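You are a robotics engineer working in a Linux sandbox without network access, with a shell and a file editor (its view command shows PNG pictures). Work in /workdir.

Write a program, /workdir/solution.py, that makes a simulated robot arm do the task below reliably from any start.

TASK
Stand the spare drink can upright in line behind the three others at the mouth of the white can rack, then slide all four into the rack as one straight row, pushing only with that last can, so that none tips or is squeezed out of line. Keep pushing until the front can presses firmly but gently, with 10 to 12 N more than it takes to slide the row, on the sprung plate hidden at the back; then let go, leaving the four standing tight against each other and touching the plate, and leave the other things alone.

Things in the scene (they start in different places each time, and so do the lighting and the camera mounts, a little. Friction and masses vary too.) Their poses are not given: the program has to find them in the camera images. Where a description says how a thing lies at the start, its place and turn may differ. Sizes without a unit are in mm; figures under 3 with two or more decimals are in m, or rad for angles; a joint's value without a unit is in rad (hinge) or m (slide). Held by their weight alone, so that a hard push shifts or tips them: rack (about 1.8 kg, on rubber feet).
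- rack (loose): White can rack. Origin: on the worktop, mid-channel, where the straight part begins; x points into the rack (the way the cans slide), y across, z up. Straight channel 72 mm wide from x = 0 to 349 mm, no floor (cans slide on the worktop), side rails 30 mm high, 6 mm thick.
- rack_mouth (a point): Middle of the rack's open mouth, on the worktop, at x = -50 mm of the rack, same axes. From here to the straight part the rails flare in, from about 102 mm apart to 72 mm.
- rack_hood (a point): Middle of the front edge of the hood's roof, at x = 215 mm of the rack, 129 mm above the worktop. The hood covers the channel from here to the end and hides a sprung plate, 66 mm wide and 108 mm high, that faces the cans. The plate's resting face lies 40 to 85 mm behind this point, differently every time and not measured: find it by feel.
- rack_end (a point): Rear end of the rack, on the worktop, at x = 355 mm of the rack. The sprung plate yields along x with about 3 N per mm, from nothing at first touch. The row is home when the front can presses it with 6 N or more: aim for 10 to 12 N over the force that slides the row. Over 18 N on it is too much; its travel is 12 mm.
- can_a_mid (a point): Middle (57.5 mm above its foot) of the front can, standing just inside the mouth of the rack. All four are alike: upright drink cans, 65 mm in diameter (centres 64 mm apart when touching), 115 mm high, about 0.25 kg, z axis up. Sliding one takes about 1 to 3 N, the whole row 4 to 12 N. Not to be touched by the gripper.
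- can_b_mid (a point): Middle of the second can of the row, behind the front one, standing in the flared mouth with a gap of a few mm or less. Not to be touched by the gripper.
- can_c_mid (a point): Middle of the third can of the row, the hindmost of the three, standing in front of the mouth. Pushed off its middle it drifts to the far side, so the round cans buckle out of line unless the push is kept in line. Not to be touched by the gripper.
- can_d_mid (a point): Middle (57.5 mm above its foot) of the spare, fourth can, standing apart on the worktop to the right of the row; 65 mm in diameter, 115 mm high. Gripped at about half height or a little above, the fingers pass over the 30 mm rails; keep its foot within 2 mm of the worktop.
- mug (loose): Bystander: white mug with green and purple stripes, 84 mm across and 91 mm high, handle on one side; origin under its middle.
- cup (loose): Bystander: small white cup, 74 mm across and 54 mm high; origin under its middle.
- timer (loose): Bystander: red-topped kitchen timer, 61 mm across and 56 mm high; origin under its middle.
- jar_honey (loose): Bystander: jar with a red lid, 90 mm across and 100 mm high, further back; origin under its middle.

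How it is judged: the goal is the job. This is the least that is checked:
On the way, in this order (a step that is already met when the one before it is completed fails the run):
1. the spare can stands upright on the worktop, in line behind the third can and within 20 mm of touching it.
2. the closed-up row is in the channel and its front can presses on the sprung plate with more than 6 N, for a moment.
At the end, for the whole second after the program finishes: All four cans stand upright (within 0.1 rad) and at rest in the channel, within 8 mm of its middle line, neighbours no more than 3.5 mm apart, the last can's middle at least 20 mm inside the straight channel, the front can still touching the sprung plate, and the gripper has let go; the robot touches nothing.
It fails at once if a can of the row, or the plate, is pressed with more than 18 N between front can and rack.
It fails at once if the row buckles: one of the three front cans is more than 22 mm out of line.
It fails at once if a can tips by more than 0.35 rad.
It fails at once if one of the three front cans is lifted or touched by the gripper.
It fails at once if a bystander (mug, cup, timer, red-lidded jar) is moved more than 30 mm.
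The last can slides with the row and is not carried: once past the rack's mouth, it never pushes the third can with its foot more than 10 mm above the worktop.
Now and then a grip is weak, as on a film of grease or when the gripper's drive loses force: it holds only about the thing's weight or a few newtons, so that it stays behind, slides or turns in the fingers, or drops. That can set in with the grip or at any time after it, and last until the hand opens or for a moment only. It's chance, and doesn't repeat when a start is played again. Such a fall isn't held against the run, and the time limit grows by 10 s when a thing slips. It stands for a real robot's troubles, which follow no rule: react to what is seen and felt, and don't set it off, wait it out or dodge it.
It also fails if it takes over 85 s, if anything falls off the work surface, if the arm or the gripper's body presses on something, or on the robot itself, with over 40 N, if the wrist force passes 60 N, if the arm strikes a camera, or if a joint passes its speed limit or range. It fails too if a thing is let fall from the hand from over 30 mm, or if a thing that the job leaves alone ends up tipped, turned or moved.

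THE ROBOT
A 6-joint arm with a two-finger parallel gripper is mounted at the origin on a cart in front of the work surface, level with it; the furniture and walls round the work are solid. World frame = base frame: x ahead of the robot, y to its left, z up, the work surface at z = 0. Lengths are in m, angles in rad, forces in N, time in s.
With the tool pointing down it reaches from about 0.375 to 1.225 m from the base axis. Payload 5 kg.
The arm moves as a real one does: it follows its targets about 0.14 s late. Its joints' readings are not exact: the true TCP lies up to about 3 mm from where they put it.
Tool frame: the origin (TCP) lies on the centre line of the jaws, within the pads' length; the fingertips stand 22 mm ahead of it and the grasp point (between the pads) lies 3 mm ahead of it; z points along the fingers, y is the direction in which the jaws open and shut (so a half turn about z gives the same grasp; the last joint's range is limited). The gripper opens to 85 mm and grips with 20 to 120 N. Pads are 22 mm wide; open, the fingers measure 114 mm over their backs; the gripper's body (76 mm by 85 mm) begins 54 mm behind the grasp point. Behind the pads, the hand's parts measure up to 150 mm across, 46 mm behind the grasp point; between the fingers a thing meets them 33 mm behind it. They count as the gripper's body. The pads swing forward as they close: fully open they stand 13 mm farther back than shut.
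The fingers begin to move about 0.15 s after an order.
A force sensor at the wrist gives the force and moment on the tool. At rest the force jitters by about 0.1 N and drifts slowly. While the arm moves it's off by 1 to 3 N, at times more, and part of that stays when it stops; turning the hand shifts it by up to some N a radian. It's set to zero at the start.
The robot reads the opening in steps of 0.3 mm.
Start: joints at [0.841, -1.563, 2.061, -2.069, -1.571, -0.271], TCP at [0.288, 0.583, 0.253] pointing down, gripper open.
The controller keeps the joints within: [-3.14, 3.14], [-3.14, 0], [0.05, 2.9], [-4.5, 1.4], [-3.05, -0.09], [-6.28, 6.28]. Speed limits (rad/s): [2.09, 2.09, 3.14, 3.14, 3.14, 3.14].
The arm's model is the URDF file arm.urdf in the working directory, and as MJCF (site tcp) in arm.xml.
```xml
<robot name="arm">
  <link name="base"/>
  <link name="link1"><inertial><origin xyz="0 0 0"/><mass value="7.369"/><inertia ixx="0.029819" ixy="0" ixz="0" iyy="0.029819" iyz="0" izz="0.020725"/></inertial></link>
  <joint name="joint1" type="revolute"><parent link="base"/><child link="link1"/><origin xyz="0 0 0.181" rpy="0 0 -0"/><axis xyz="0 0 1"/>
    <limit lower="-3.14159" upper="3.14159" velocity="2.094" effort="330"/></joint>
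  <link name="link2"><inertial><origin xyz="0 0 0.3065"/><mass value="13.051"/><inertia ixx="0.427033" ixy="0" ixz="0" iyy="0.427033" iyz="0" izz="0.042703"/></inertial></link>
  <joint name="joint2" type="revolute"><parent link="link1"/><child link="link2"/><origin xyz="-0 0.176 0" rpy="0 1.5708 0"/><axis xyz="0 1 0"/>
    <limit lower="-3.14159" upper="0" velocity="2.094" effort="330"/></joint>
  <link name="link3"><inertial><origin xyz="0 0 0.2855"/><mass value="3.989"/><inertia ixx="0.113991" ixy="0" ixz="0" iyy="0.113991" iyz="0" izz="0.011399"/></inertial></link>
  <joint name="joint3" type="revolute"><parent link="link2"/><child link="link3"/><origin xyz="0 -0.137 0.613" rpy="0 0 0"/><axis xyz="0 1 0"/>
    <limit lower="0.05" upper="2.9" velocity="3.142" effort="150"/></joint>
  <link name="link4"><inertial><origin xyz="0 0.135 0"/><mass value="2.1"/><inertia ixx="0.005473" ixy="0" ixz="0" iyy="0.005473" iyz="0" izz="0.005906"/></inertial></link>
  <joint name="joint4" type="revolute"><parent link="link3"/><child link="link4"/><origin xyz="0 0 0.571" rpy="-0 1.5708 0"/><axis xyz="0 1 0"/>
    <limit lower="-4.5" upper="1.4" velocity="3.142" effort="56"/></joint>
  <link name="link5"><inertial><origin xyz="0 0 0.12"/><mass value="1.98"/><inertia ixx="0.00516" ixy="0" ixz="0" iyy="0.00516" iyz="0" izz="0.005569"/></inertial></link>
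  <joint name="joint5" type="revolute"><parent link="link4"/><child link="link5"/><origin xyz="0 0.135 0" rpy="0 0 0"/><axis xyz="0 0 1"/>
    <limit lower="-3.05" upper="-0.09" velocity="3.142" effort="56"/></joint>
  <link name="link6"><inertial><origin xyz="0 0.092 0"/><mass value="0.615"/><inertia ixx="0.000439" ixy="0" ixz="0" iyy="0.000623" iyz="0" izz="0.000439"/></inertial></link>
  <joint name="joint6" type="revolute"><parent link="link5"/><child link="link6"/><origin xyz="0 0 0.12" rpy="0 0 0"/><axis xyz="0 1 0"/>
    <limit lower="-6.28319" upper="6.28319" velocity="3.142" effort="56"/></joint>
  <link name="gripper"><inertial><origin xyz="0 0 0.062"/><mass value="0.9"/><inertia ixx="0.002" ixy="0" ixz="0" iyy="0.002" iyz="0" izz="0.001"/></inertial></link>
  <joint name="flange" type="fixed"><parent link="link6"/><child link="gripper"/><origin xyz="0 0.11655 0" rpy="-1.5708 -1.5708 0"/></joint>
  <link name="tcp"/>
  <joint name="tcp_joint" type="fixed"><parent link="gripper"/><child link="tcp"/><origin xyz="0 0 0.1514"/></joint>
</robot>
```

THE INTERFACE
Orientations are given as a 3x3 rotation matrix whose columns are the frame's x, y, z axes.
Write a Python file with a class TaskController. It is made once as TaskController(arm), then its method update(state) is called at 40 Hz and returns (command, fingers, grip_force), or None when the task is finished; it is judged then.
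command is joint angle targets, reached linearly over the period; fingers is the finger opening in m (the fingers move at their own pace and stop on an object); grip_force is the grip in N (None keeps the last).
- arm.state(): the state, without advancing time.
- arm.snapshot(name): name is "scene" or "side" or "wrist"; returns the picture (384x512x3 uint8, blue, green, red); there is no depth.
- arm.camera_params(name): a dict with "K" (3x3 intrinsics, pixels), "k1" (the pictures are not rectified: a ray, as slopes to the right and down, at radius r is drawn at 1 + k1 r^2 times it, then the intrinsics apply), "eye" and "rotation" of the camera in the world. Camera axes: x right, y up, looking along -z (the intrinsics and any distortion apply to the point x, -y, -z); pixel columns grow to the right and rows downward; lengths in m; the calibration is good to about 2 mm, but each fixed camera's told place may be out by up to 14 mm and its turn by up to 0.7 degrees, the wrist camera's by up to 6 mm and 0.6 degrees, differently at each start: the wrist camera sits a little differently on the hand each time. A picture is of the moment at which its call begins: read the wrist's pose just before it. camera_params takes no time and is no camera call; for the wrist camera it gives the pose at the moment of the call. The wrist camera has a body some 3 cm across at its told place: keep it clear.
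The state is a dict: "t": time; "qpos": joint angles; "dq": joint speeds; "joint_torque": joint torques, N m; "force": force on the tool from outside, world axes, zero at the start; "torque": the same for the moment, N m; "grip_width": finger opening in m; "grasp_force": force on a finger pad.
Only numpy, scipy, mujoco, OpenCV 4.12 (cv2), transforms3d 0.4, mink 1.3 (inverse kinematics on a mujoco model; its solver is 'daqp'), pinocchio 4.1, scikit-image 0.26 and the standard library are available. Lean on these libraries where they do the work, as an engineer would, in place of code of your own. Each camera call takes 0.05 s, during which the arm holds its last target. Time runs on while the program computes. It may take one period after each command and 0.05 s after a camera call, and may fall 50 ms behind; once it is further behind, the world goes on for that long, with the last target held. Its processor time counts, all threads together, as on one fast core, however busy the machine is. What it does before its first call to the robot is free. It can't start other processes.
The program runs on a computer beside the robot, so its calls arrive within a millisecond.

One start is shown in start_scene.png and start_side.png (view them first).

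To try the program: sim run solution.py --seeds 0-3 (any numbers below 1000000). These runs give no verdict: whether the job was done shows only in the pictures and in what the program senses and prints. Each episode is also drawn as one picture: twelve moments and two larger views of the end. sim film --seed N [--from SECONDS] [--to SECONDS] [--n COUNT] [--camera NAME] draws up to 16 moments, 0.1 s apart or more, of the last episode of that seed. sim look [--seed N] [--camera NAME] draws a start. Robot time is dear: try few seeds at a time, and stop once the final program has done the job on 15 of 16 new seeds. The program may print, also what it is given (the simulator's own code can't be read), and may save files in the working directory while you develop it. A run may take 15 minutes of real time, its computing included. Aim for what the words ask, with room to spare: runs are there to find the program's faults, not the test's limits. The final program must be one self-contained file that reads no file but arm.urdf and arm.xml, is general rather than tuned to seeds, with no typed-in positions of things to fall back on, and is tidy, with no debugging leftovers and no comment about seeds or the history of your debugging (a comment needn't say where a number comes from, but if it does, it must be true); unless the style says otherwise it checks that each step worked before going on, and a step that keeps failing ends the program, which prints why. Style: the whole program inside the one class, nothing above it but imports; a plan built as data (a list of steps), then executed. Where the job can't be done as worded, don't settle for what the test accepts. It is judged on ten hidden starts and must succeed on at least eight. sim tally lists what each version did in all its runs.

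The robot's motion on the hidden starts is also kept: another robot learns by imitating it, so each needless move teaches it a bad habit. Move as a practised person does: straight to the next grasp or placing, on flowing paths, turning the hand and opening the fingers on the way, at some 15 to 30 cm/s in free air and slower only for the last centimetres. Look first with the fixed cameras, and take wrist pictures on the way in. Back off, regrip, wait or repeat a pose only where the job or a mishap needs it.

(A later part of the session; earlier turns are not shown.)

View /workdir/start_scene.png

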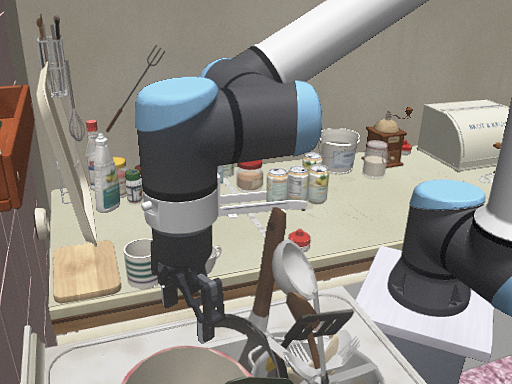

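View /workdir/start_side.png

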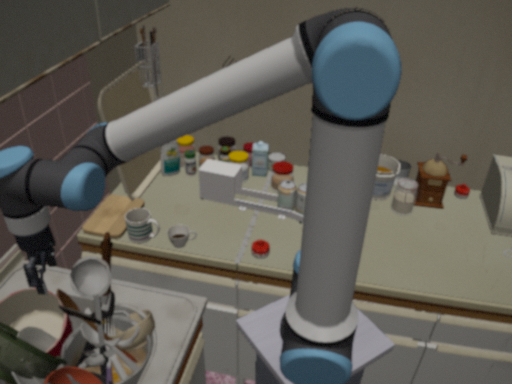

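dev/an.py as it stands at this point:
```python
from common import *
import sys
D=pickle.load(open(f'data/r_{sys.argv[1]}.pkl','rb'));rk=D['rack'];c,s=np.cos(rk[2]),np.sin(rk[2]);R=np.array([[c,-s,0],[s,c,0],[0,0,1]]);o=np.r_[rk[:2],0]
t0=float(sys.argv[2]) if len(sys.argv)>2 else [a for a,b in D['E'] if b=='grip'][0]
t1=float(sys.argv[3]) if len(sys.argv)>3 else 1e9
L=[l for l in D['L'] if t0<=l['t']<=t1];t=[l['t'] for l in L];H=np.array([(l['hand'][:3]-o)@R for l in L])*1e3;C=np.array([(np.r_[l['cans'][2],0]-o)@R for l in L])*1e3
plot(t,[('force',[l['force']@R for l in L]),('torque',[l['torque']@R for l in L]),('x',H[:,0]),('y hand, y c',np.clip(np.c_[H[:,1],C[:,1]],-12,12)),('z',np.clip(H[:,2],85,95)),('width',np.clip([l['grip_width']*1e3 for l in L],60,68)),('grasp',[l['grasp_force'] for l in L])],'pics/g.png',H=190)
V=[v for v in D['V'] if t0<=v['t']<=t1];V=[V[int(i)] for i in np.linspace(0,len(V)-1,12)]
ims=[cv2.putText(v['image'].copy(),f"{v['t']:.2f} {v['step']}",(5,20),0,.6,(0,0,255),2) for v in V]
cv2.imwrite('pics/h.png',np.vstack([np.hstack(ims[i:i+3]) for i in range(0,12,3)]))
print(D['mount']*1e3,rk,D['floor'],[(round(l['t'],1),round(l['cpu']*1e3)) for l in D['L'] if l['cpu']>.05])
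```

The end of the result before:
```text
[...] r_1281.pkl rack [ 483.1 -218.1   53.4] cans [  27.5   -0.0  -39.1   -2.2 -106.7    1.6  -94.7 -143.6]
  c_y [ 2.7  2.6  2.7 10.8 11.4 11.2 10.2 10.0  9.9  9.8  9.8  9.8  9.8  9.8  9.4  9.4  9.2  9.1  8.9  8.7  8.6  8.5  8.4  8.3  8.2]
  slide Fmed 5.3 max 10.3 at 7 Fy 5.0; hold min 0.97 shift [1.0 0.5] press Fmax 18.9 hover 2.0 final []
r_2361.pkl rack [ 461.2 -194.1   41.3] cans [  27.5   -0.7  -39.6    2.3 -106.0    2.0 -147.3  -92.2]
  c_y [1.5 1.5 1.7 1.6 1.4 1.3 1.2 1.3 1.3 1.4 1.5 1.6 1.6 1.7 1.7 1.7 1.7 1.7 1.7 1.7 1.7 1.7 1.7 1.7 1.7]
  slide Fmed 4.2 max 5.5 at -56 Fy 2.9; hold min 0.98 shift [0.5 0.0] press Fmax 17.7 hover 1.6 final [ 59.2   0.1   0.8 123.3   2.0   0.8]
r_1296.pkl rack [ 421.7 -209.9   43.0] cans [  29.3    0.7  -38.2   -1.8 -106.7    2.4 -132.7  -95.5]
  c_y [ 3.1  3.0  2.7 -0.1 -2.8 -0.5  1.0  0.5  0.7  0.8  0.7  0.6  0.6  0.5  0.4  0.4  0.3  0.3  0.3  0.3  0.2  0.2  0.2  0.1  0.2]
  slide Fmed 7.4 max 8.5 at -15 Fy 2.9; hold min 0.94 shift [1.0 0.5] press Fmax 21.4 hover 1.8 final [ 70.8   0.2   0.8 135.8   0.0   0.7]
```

```bash
cd /workdir; python dev/an.py 2240 11 24; cp pics/g.png pics/g2.png; cp pics/h.png pics/h2.png; python dev/an.py 1281 10 32;python dev/an.py 2361 9 25; cp pics/g.png pics/g3.png; python dev/an.py 1281 10 32
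```

View /workdir/pics/g.png

View /workdir/pics/g2.png

View /workdir/pics/h2.png

```text
[-0.6997 -2.7319 -4.9305 -9.1826  3.9564 -4.2116] [ 0.485  -0.2256  0.6543] 0.09127143799456783 [(0.0, 254)]
[ 3.1642  1.8142  1.7442 -3.8996 -2.4448 -7.7133] [ 0.4831 -0.2181  0.9324] 0.0911753581477566 [(0.0, 256), (5.3, 50)]
[ -3.0073  -2.836   -2.6568   5.0502  -1.2539 -14.1102] [ 0.4612 -0.1941  0.7203] 0.09136432721746934 [(0.0, 283), (5.4, 53)]
[ 3.1642  1.8142  1.7442 -3.8996 -2.4448 -7.7133] [ 0.4831 -0.2181  0.9324] 0.0911753581477566 [(0.0, 256), (5.3, 50)]
```

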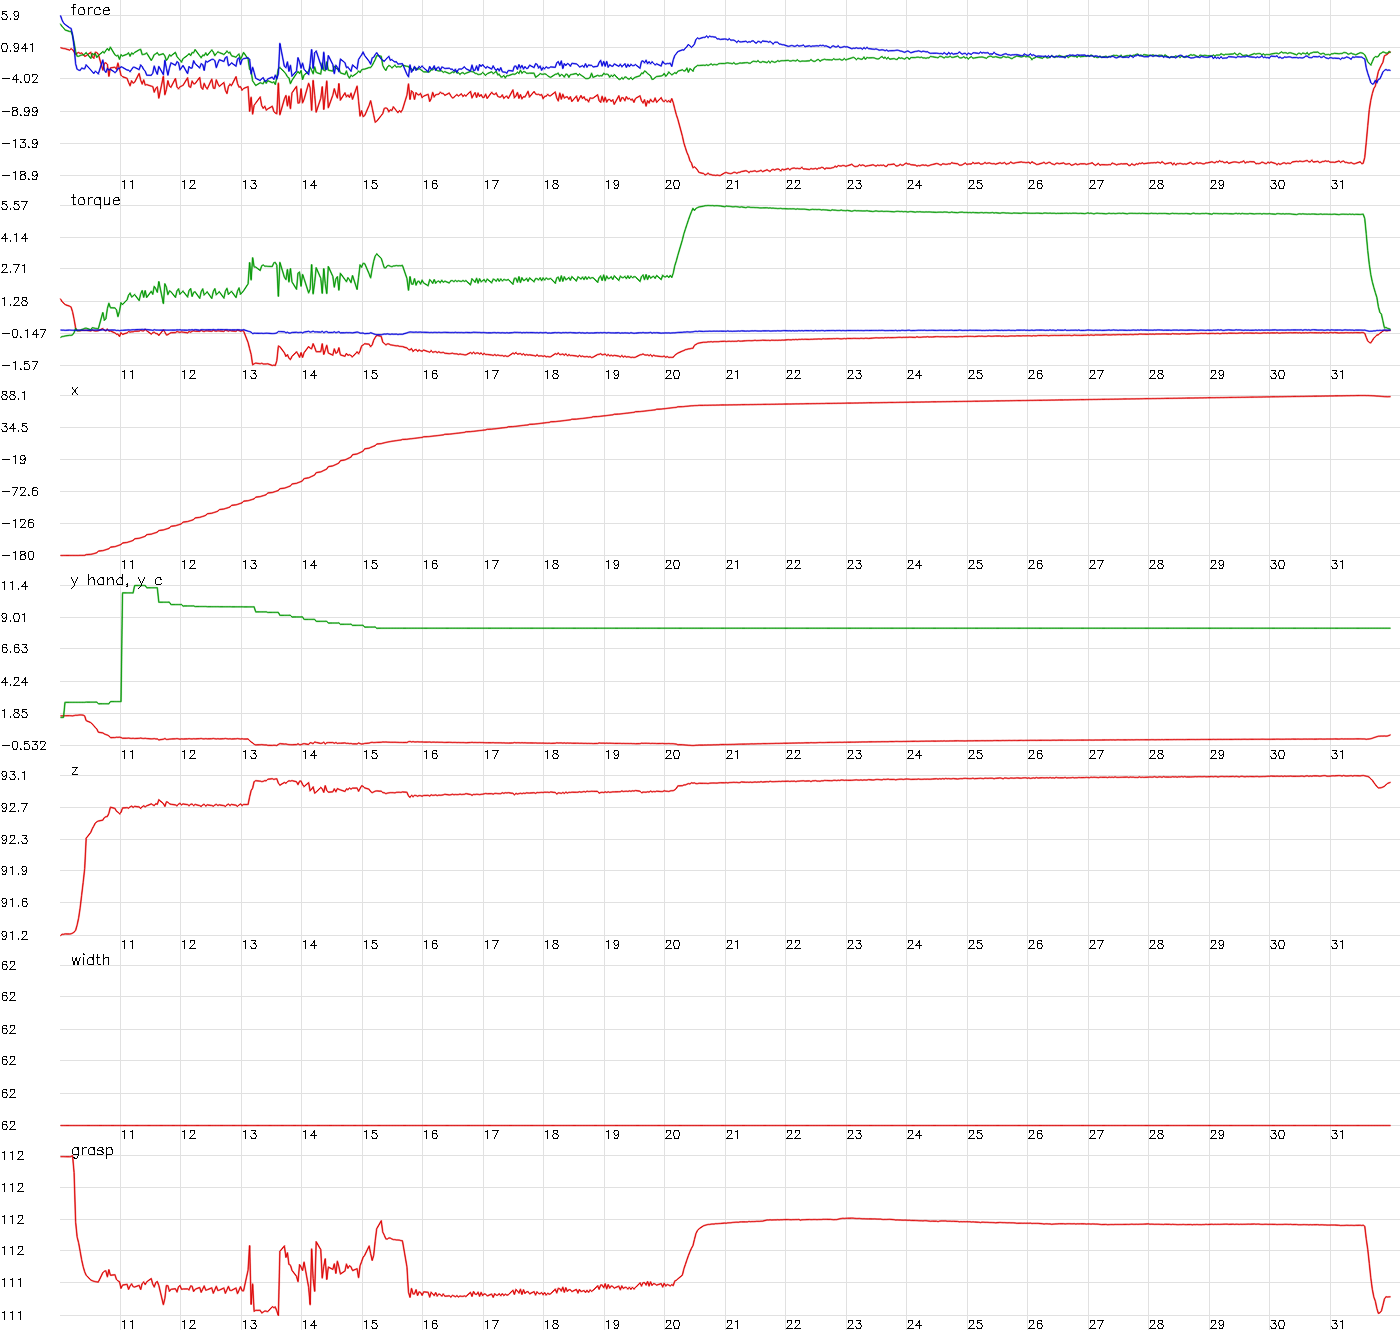

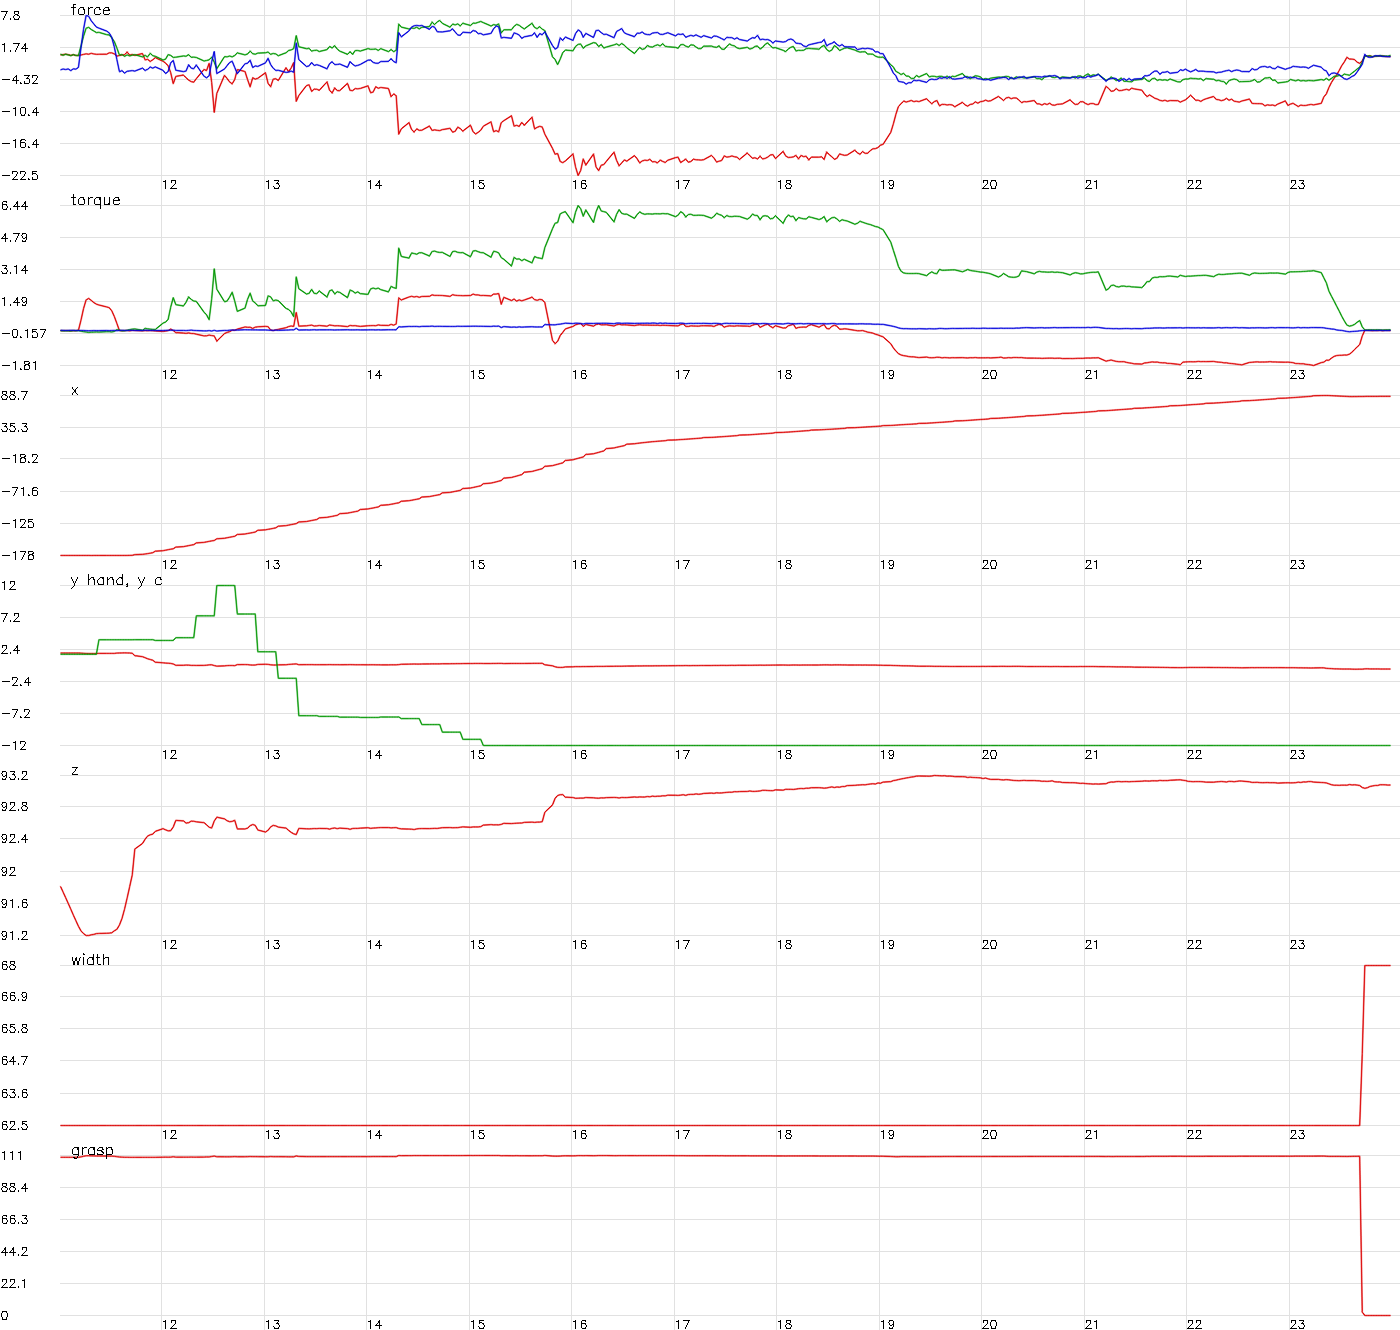

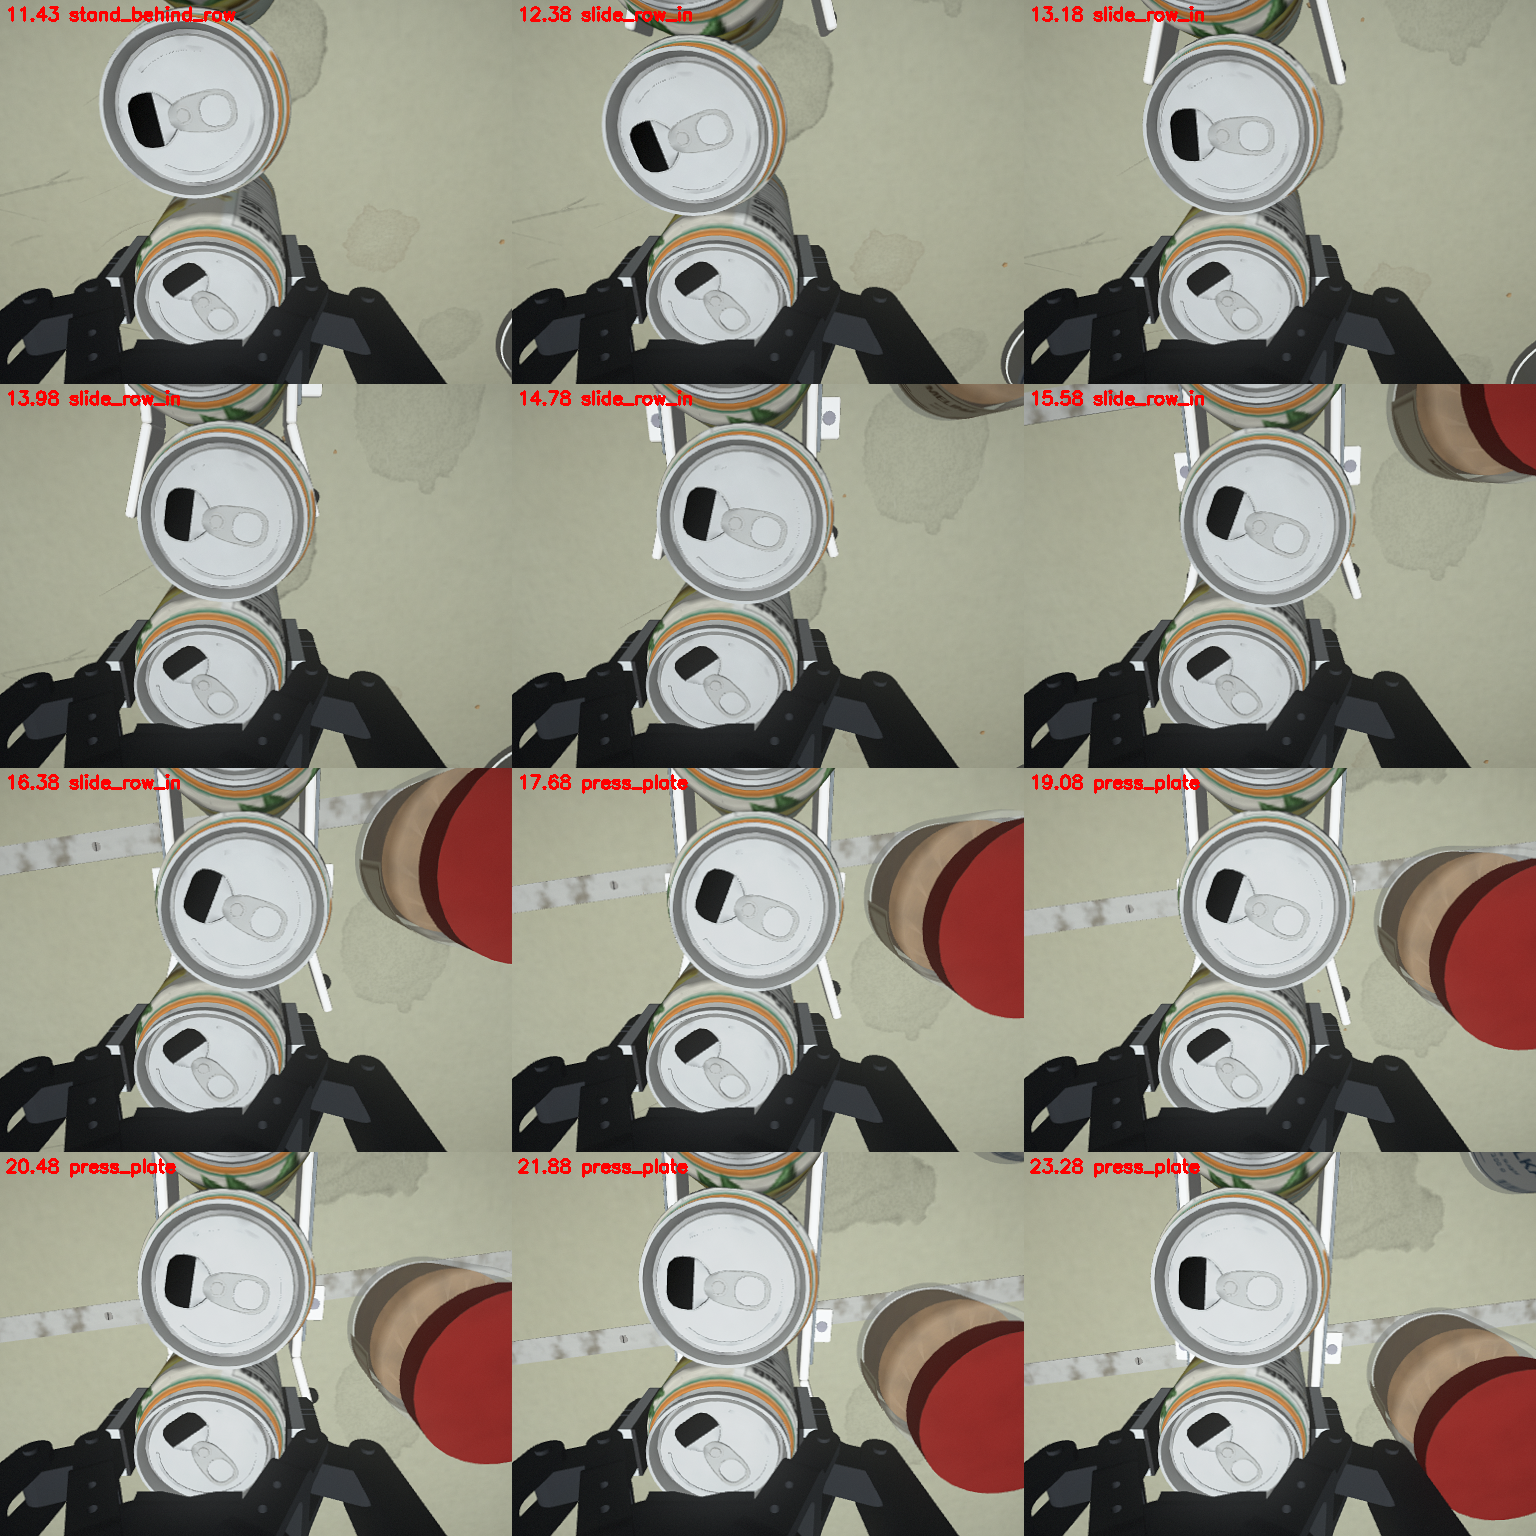

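```bash
cd /workdir; cat > dev/toy.py <<'E'
import mujoco,numpy as np
from scipy.spatial.transform import Rotation as Ro
np.set_printoptions(precision=1,floatmode='fixed',linewidth=220,suppress=True)
def build(kind,n,mu,mcc,rng,cone='elliptic',ys=None):
    if kind=='cyl': asset='';g='type="cylinder" size=".032 .0575"'
    else:
        prof=[(.024,0),(.0322,.009),(.0322,.102),(.0275,.115)] if kind=='mesh' else [(.0322,0),(.0322,.115)]
        V=[(r*np.cos(a),r*np.sin(a),z-.0575) for r,z in prof for a in np.arange(n)*2*np.pi/n]
        asset='<mesh name="c" vertex="%s"/>'%' '.join(f'{x:.6f}' for v in V for x in v);g='type="mesh" mesh="c"'
    x=.028;B=''
    for i in range(3):
        y=rng.uniform(-1,1)*(.001,.0025,.0025)[i]
        B+=f'<body pos="{x} {y} .0576" euler="0 0 {rng.uniform(0,360)}"><freejoint/><geom {g} mass=".26" friction="{mcc}"/></body>';x-=rng.uniform(.066,.068)
    B+=f'''<body pos="0 0 .0575"><joint type="slide" axis="1 0 0" armature="5"/><joint type="slide" axis="0 1 0" armature="5"/><joint type="slide" axis="0 0 1" armature="5"/><joint axis="0 0 1" armature=".05"/><joint axis="0 -1 0" pos="0 0 .035" armature=".01"/><geom {g} euler="0 0 {rng.uniform(0,360)}" mass=".001" friction="{mcc}"/></body>'''
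    R='<geom type="box" size=".07 .042 .004" pos=".285 0 .125" mass=".9"/>'
    for s in(1,-1):
        R+=f'<geom type="box" size=".175 .003 .014" pos=".175 {s*.039} .016" mass=".4" friction=".3"/><geom type="box" size=".026 .003 .014" pos="-.025 {s*.0465} .016" euler="0 0 {-s*16.7}" mass=".05" friction=".3"/>'
        for fx in(-.04,.345): R+=f'<geom type="sphere" size=".004" pos="{fx} {s*.058} .004" mass=".001"/>'
    xml=f'''<mujoco><option timestep=".002" cone="{cone}" impratio="10" integrator="implicitfast"><flag multiccd="enable"/></option><default><geom solref=".005 1" solimp=".95 .99 .001"/></default><asset>{asset}</asset><worldbody><geom type="box" size="1 1 .02" pos="0 0 -.02" friction="{mu}" priority="1"/>{B}<body><freejoint/>{R}</body></worldbody></mujoco>'''
    return mujoco.MjModel.from_xml_string(xml),x+.067
def run(ctl,kind,n,seed,mu=.65,mcc=.65,lean=.02,verbose=False,v=.035,cone='elliptic'):
    rng=np.random.default_rng(seed);m,xc=build(kind,n,mu,mcc,rng,cone);d=mujoco.MjData(m)
    tgt=np.array([xc-.073,0,.0016,0,lean]);d.qpos[21:26]=tgt;f=tgt.copy();kp=np.array([4e4,1.5e4,6e4,100,250]);kd=2*np.sqrt(kp*[5,5,5,.05,.01])
    st={};log=[];seen=None;Fs=np.zeros(5)
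    for k in range(2000):
        mujoco.mj_kinematics(m,d);lid=d.xpos[3]+d.xmat[3].reshape(3,3)[:,2]*.0575
        fresh=k%st.get('every',8)==0
        if fresh: seen=(lid[:2].copy(),d.qpos[21:26].copy())
        vel=ctl(st,tgt,seen,fresh,-Fs+np.r_[rng.normal(0,.3,3),0,0],v);tgt=tgt+vel*.025
        Fs=np.zeros(5)
        for _ in range(12):
            f+=(tgt-f)*.002/.17;u=kp*(f-d.qpos[21:26])-kd*d.qvel[18:23];d.qfrc_applied[18:23]=u;mujoco.mj_step(m,d);Fs+=u/12
        log.append([d.qpos[21],d.qpos[22],*d.xpos[1:4,1],lid[1],Fs[0]/1e3,Fs[1]/1e3,Fs[2]/1e3,np.linalg.norm(d.xpos[5,:2]),np.arccos(min(1,d.xmat[1:4,8].min())),d.qpos[24]])
        if d.qpos[21]>.03:break
    L=np.array(log)*1e3
    if verbose: print('  c',L[::8,5][:26]);print('  b',L[::8,3][:26]);print('  F',L[::8,6][:26],'tilt',L[:,10].max().round(),'rack',L[-1,9].round(1))
    return L
def straight(st,t,seen,fresh,F,v): return np.array([v,-8*t[1],0,0,0])
if __name__=='__main__':
    print(mujoco.__version__)
    for kind,n in(('cyl',0),('mesh',16),('mesh',32),('prism',24)):
        print(kind,n)
        for s in range(3): run(straight,kind,n,s,verbose=True)
E
time python dev/toy.py
```

```text
3.10.0
cyl 0
  c [ 0.5  0.5  0.5  0.7  0.8  0.9  1.1  1.4  1.8  2.4  3.0  4.1  5.3  6.3  7.6  8.2  8.0  9.0  9.6  9.7 10.1 10.3 10.5 10.8 10.6  9.2]
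  b [-2.4 -2.4 -2.4 -2.5 -2.7 -3.0 -3.2 -3.6 -3.7 -3.7 -3.6 -3.3 -2.8 -2.5 -2.2 -2.3 -0.8  0.5  0.7  1.0  1.3  1.3  1.5  1.9  1.4  0.3]
  F [ 0.7  0.3  2.8  5.1  5.3  5.1  5.2  5.4  6.0  4.9  6.5  6.3  5.3  6.2  5.9  7.6  8.9  6.5  5.5  6.3  6.9  5.4  7.5  6.5 11.2 13.8] tilt 16.0 rack 6.8
  c [1.6 1.6 1.7 1.9 2.4 3.1 4.1 3.7 3.3 3.5 3.9 4.0 4.3 4.8 5.0 5.6 5.3 5.1 5.2 5.1 5.3 5.2 5.2 5.4 5.5 5.3]
  b [2.2 2.2 2.2 2.5 3.1 3.9 5.0 4.5 4.0 4.1 4.0 4.0 4.1 4.1 4.0 4.1 4.6 5.0 5.0 5.0 5.0 5.0 5.0 5.0 5.2 5.2]
  F [0.7 0.3 2.7 5.8 6.2 5.0 5.2 5.3 5.0 6.4 6.3 6.2 4.7 5.7 5.5 5.1 5.6 5.6 5.0 6.0 6.8 5.7 5.1 6.3 6.3 5.9] tilt 8.0 rack 2.3
  c [-1.6 -1.6 -1.6 -1.7 -2.4 -3.6 -4.7 -4.3 -3.7 -4.1 -4.4 -4.6 -5.3 -5.7 -6.5 -7.4 -6.9 -6.4 -7.1 -7.1 -7.5 -7.2 -7.4 -7.3 -7.4 -7.4]
  b [-2.0 -2.0 -2.0 -2.2 -2.9 -4.1 -5.4 -4.8 -4.0 -4.1 -4.1 -4.2 -4.1 -4.1 -4.1 -4.1 -5.5 -6.3 -6.6 -6.6 -6.7 -6.7 -6.8 -6.7 -6.7 -6.8]
  F [0.7 0.3 2.4 6.5 5.6 6.0 6.1 6.3 5.6 5.0 5.8 5.3 6.2 5.0 7.2 5.4 9.3 6.2 5.9 6.1 6.0 4.6 6.9 6.5 6.5 7.4] tilt 16.0 rack 4.4
mesh 16
  c [ 0.5  0.5  0.5  0.7  0.1 -1.7 -2.6 -2.5 -2.2 -2.4 -2.4 -2.2 -2.3 -2.2 -2.3 -2.4 -2.5 -2.5 -2.6 -2.7 -2.7 -2.8 -2.9 -2.8 -2.9 -3.2]
  b [-2.4 -2.4 -2.4 -2.5 -3.3 -4.4 -5.3 -4.9 -4.2 -4.3 -4.2 -4.2 -4.4 -4.2 -4.3 -4.4 -4.3 -4.3 -4.3 -4.3 -4.4 -4.4 -4.2 -4.4 -4.4 -4.3]
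  F [0.7 0.3 2.2 5.2 4.9 3.6 6.2 3.9 5.2 5.4 5.1 5.3 4.6 4.1 5.5 4.4 5.3 5.8 4.5 6.0 5.7 6.2 5.0 5.2 5.1 5.0] tilt 4.0 rack 0.3
  c [ 1.6  1.6  1.6  1.0  0.7  0.6  0.6  0.3  0.3  0.3  0.1  0.1 -0.0 -0.1 -0.2 -0.4 -0.6 -0.7 -0.8 -0.8 -0.8 -0.9 -1.1 -1.2 -1.1 -1.3]
  b [2.2 2.2 2.2 2.1 2.5 2.7 2.8 2.9 2.8 2.8 3.1 2.9 3.1 3.0 3.1 3.4 3.1 3.2 3.4 3.5 3.6 3.5 3.6 3.7 3.7 3.8]
  F [0.7 0.3 2.7 5.4 6.1 5.1 5.6 4.6 5.9 5.2 5.4 5.3 4.5 5.4 5.0 6.6 4.1 5.3 4.6 6.3 6.0 4.5 5.4 4.8 5.3 6.1] tilt 4.0 rack 0.0
  c [-1.6 -1.6 -1.5 -2.3 -3.1 -3.4 -3.4 -3.5 -3.7 -3.9 -4.1 -4.3 -4.4 -4.4 -4.5 -4.6 -4.6 -4.5 -4.5 -4.5 -4.5 -4.5 -4.5 -4.4 -4.4 -4.3]
  b [-2.0 -2.0 -2.0 -2.3 -2.9 -3.0 -2.9 -3.2 -3.4 -3.8 -4.1 -4.2 -4.3 -4.3 -4.4 -4.4 -4.3 -4.3 -4.3 -4.4 -4.3 -4.5 -4.5 -4.5 -4.4 -4.5]
  F [0.7 0.3 2.2 3.0 4.5 5.8 5.3 6.8 5.4 4.9 5.0 5.7 5.1 5.3 5.2 5.9 6.1 5.6 4.6 5.4 5.2 6.2 4.8 4.9 4.9 4.5] tilt 5.0 rack 0.2
mesh 32
  c [ 0.5  0.5  0.5  0.8  1.3  1.4  2.0  3.5  4.9  4.8  4.8  4.9  6.1  8.1 10.1 12.0 12.9 15.0 17.0 18.2 18.1 16.9 16.5 14.9 14.3 13.5]
  b [-2.4 -2.4 -2.4 -2.4 -2.4 -2.1 -2.0 -1.2 -0.9 -1.8 -2.9 -3.6 -3.9 -3.8 -2.6  0.6  3.7  5.9  7.6  8.4  7.9  7.1  6.6  6.1  5.2  4.7]
  F [ 0.7  0.3  2.2  5.1  5.6  5.1  4.5  5.9  5.1  5.6  5.5  4.7  5.4  5.2 11.4  9.5 11.0 10.2  8.5  6.5 15.1 16.9 17.8 16.2 13.8 15.0] tilt 23.0 rack 31.8
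  c [1.6 1.7 1.6 1.6 1.4 1.9 2.4 1.9 1.7 1.6 1.8 2.0 2.0 2.5 2.3 2.8 2.8 2.8 2.9 2.9 3.1 3.4 3.2 3.4 3.6 3.7]
  b [2.2 2.3 2.3 2.4 3.2 3.9 4.6 4.2 3.7 3.7 3.8 3.8 3.8 3.8 3.9 3.9 3.9 3.9 4.0 4.0 3.9 3.9 4.0 4.0 4.0 4.1]
  F [0.7 0.3 2.5 6.0 6.6 5.5 4.8 6.1 5.1 5.1 6.1 5.5 6.6 5.4 5.5 4.7 5.8 5.9 6.2 5.7 4.8 5.2 6.3 6.2 6.3 4.7] tilt 5.0 rack 0.7
  c [-1.6 -1.6 -1.5 -2.1 -3.5 -3.9 -4.4 -4.6 -4.5 -4.8 -5.1 -5.1 -5.6 -6.5 -7.1 -7.5 -7.3 -7.7 -8.4 -9.1 -8.8 -9.0 -8.9 -9.1 -9.0 -8.7]
  b [-2.0 -2.0 -2.0 -2.3 -3.3 -3.8 -4.3 -4.6 -4.0 -4.0 -4.0 -4.1 -4.1 -4.0 -4.0 -4.3 -5.9 -7.5 -7.9 -8.0 -8.1 -8.0 -8.0 -8.1 -8.1 -7.5]
  F [ 0.7  0.3  2.8  5.0  5.8  5.4  4.6  5.7  5.4  5.7  5.5  5.1  7.1  5.3  5.3 10.0  9.5  4.9  4.8  6.4  6.0  5.5  5.1  5.2  6.0  9.9] tilt 19.0 rack 4.6
prism 24
  c [ 0.5  0.5  0.5  0.3  0.2  0.1  0.2  0.1  0.0 -0.1 -0.2  0.0 -0.1 -0.1 -0.0  0.2  0.1  0.2  0.3  0.9  1.8  2.4  2.9  3.8  3.9  4.0]
  b [-2.4 -2.4 -2.4 -2.6 -2.8 -2.9 -2.9 -2.9 -3.2 -3.5 -3.9 -4.0 -3.9 -3.9 -4.1 -4.0 -4.0 -4.1 -4.1 -4.0 -3.9 -3.9 -3.9 -3.8 -3.7 -3.7]
  F [0.7 0.3 2.8 5.2 5.8 6.5 5.6 6.3 5.9 5.5 5.4 6.0 6.0 6.1 6.3 5.2 6.5 4.7 5.6 7.2 4.8 4.7 5.9 9.7 5.4 8.5] tilt 6.0 rack 1.2
  c [1.6 1.7 1.6 1.0 0.8 0.8 1.0 1.1 1.3 1.4 1.4 1.6 1.7 1.9 2.0 2.0 2.1 2.4 2.4 2.5 2.7 2.8 3.0 3.1 3.2 3.3]
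  b [2.2 2.3 2.3 1.7 1.7 2.0 2.0 2.1 2.2 2.4 2.5 2.7 2.7 2.8 2.9 3.1 3.3 3.4 3.5 3.7 3.7 3.6 3.6 3.8 3.8 3.6]
  F [0.7 0.3 2.6 5.1 5.9 5.3 6.5 5.3 5.1 5.5 5.6 5.1 6.3 4.8 4.6 6.0 6.3 5.8 5.1 6.4 5.6 5.3 6.7 5.5 5.4 5.5] tilt 6.0 rack 0.1
  c [-1.6 -1.6 -1.4 -1.4 -1.4 -1.4 -1.5 -1.6 -1.7 -1.7 -1.8 -1.7 -1.6 -1.7 -1.8 -1.8 -1.8 -2.0 -1.9 -1.9 -2.0 -2.1 -2.1 -2.1 -2.0 -1.8]
  b [-2.0 -2.1 -2.1 -1.9 -2.2 -2.2 -2.4 -2.8 -2.9 -3.2 -3.5 -3.5 -3.6 -3.8 -3.9 -3.9 -4.0 -3.8 -3.9 -4.0 -3.9 -3.9 -3.7 -3.9 -3.7 -3.9]
  F [0.7 0.3 2.6 5.6 5.4 5.1 5.8 5.0 5.4 5.9 5.8 5.6 6.0 5.4 4.7 5.5 6.2 5.0 5.8 5.3 6.9 5.4 6.5 5.6 5.7 5.0] tilt 5.0 rack 0.0

real	0m7.075s
user	0m7.549s
sys	0m0.101s
```

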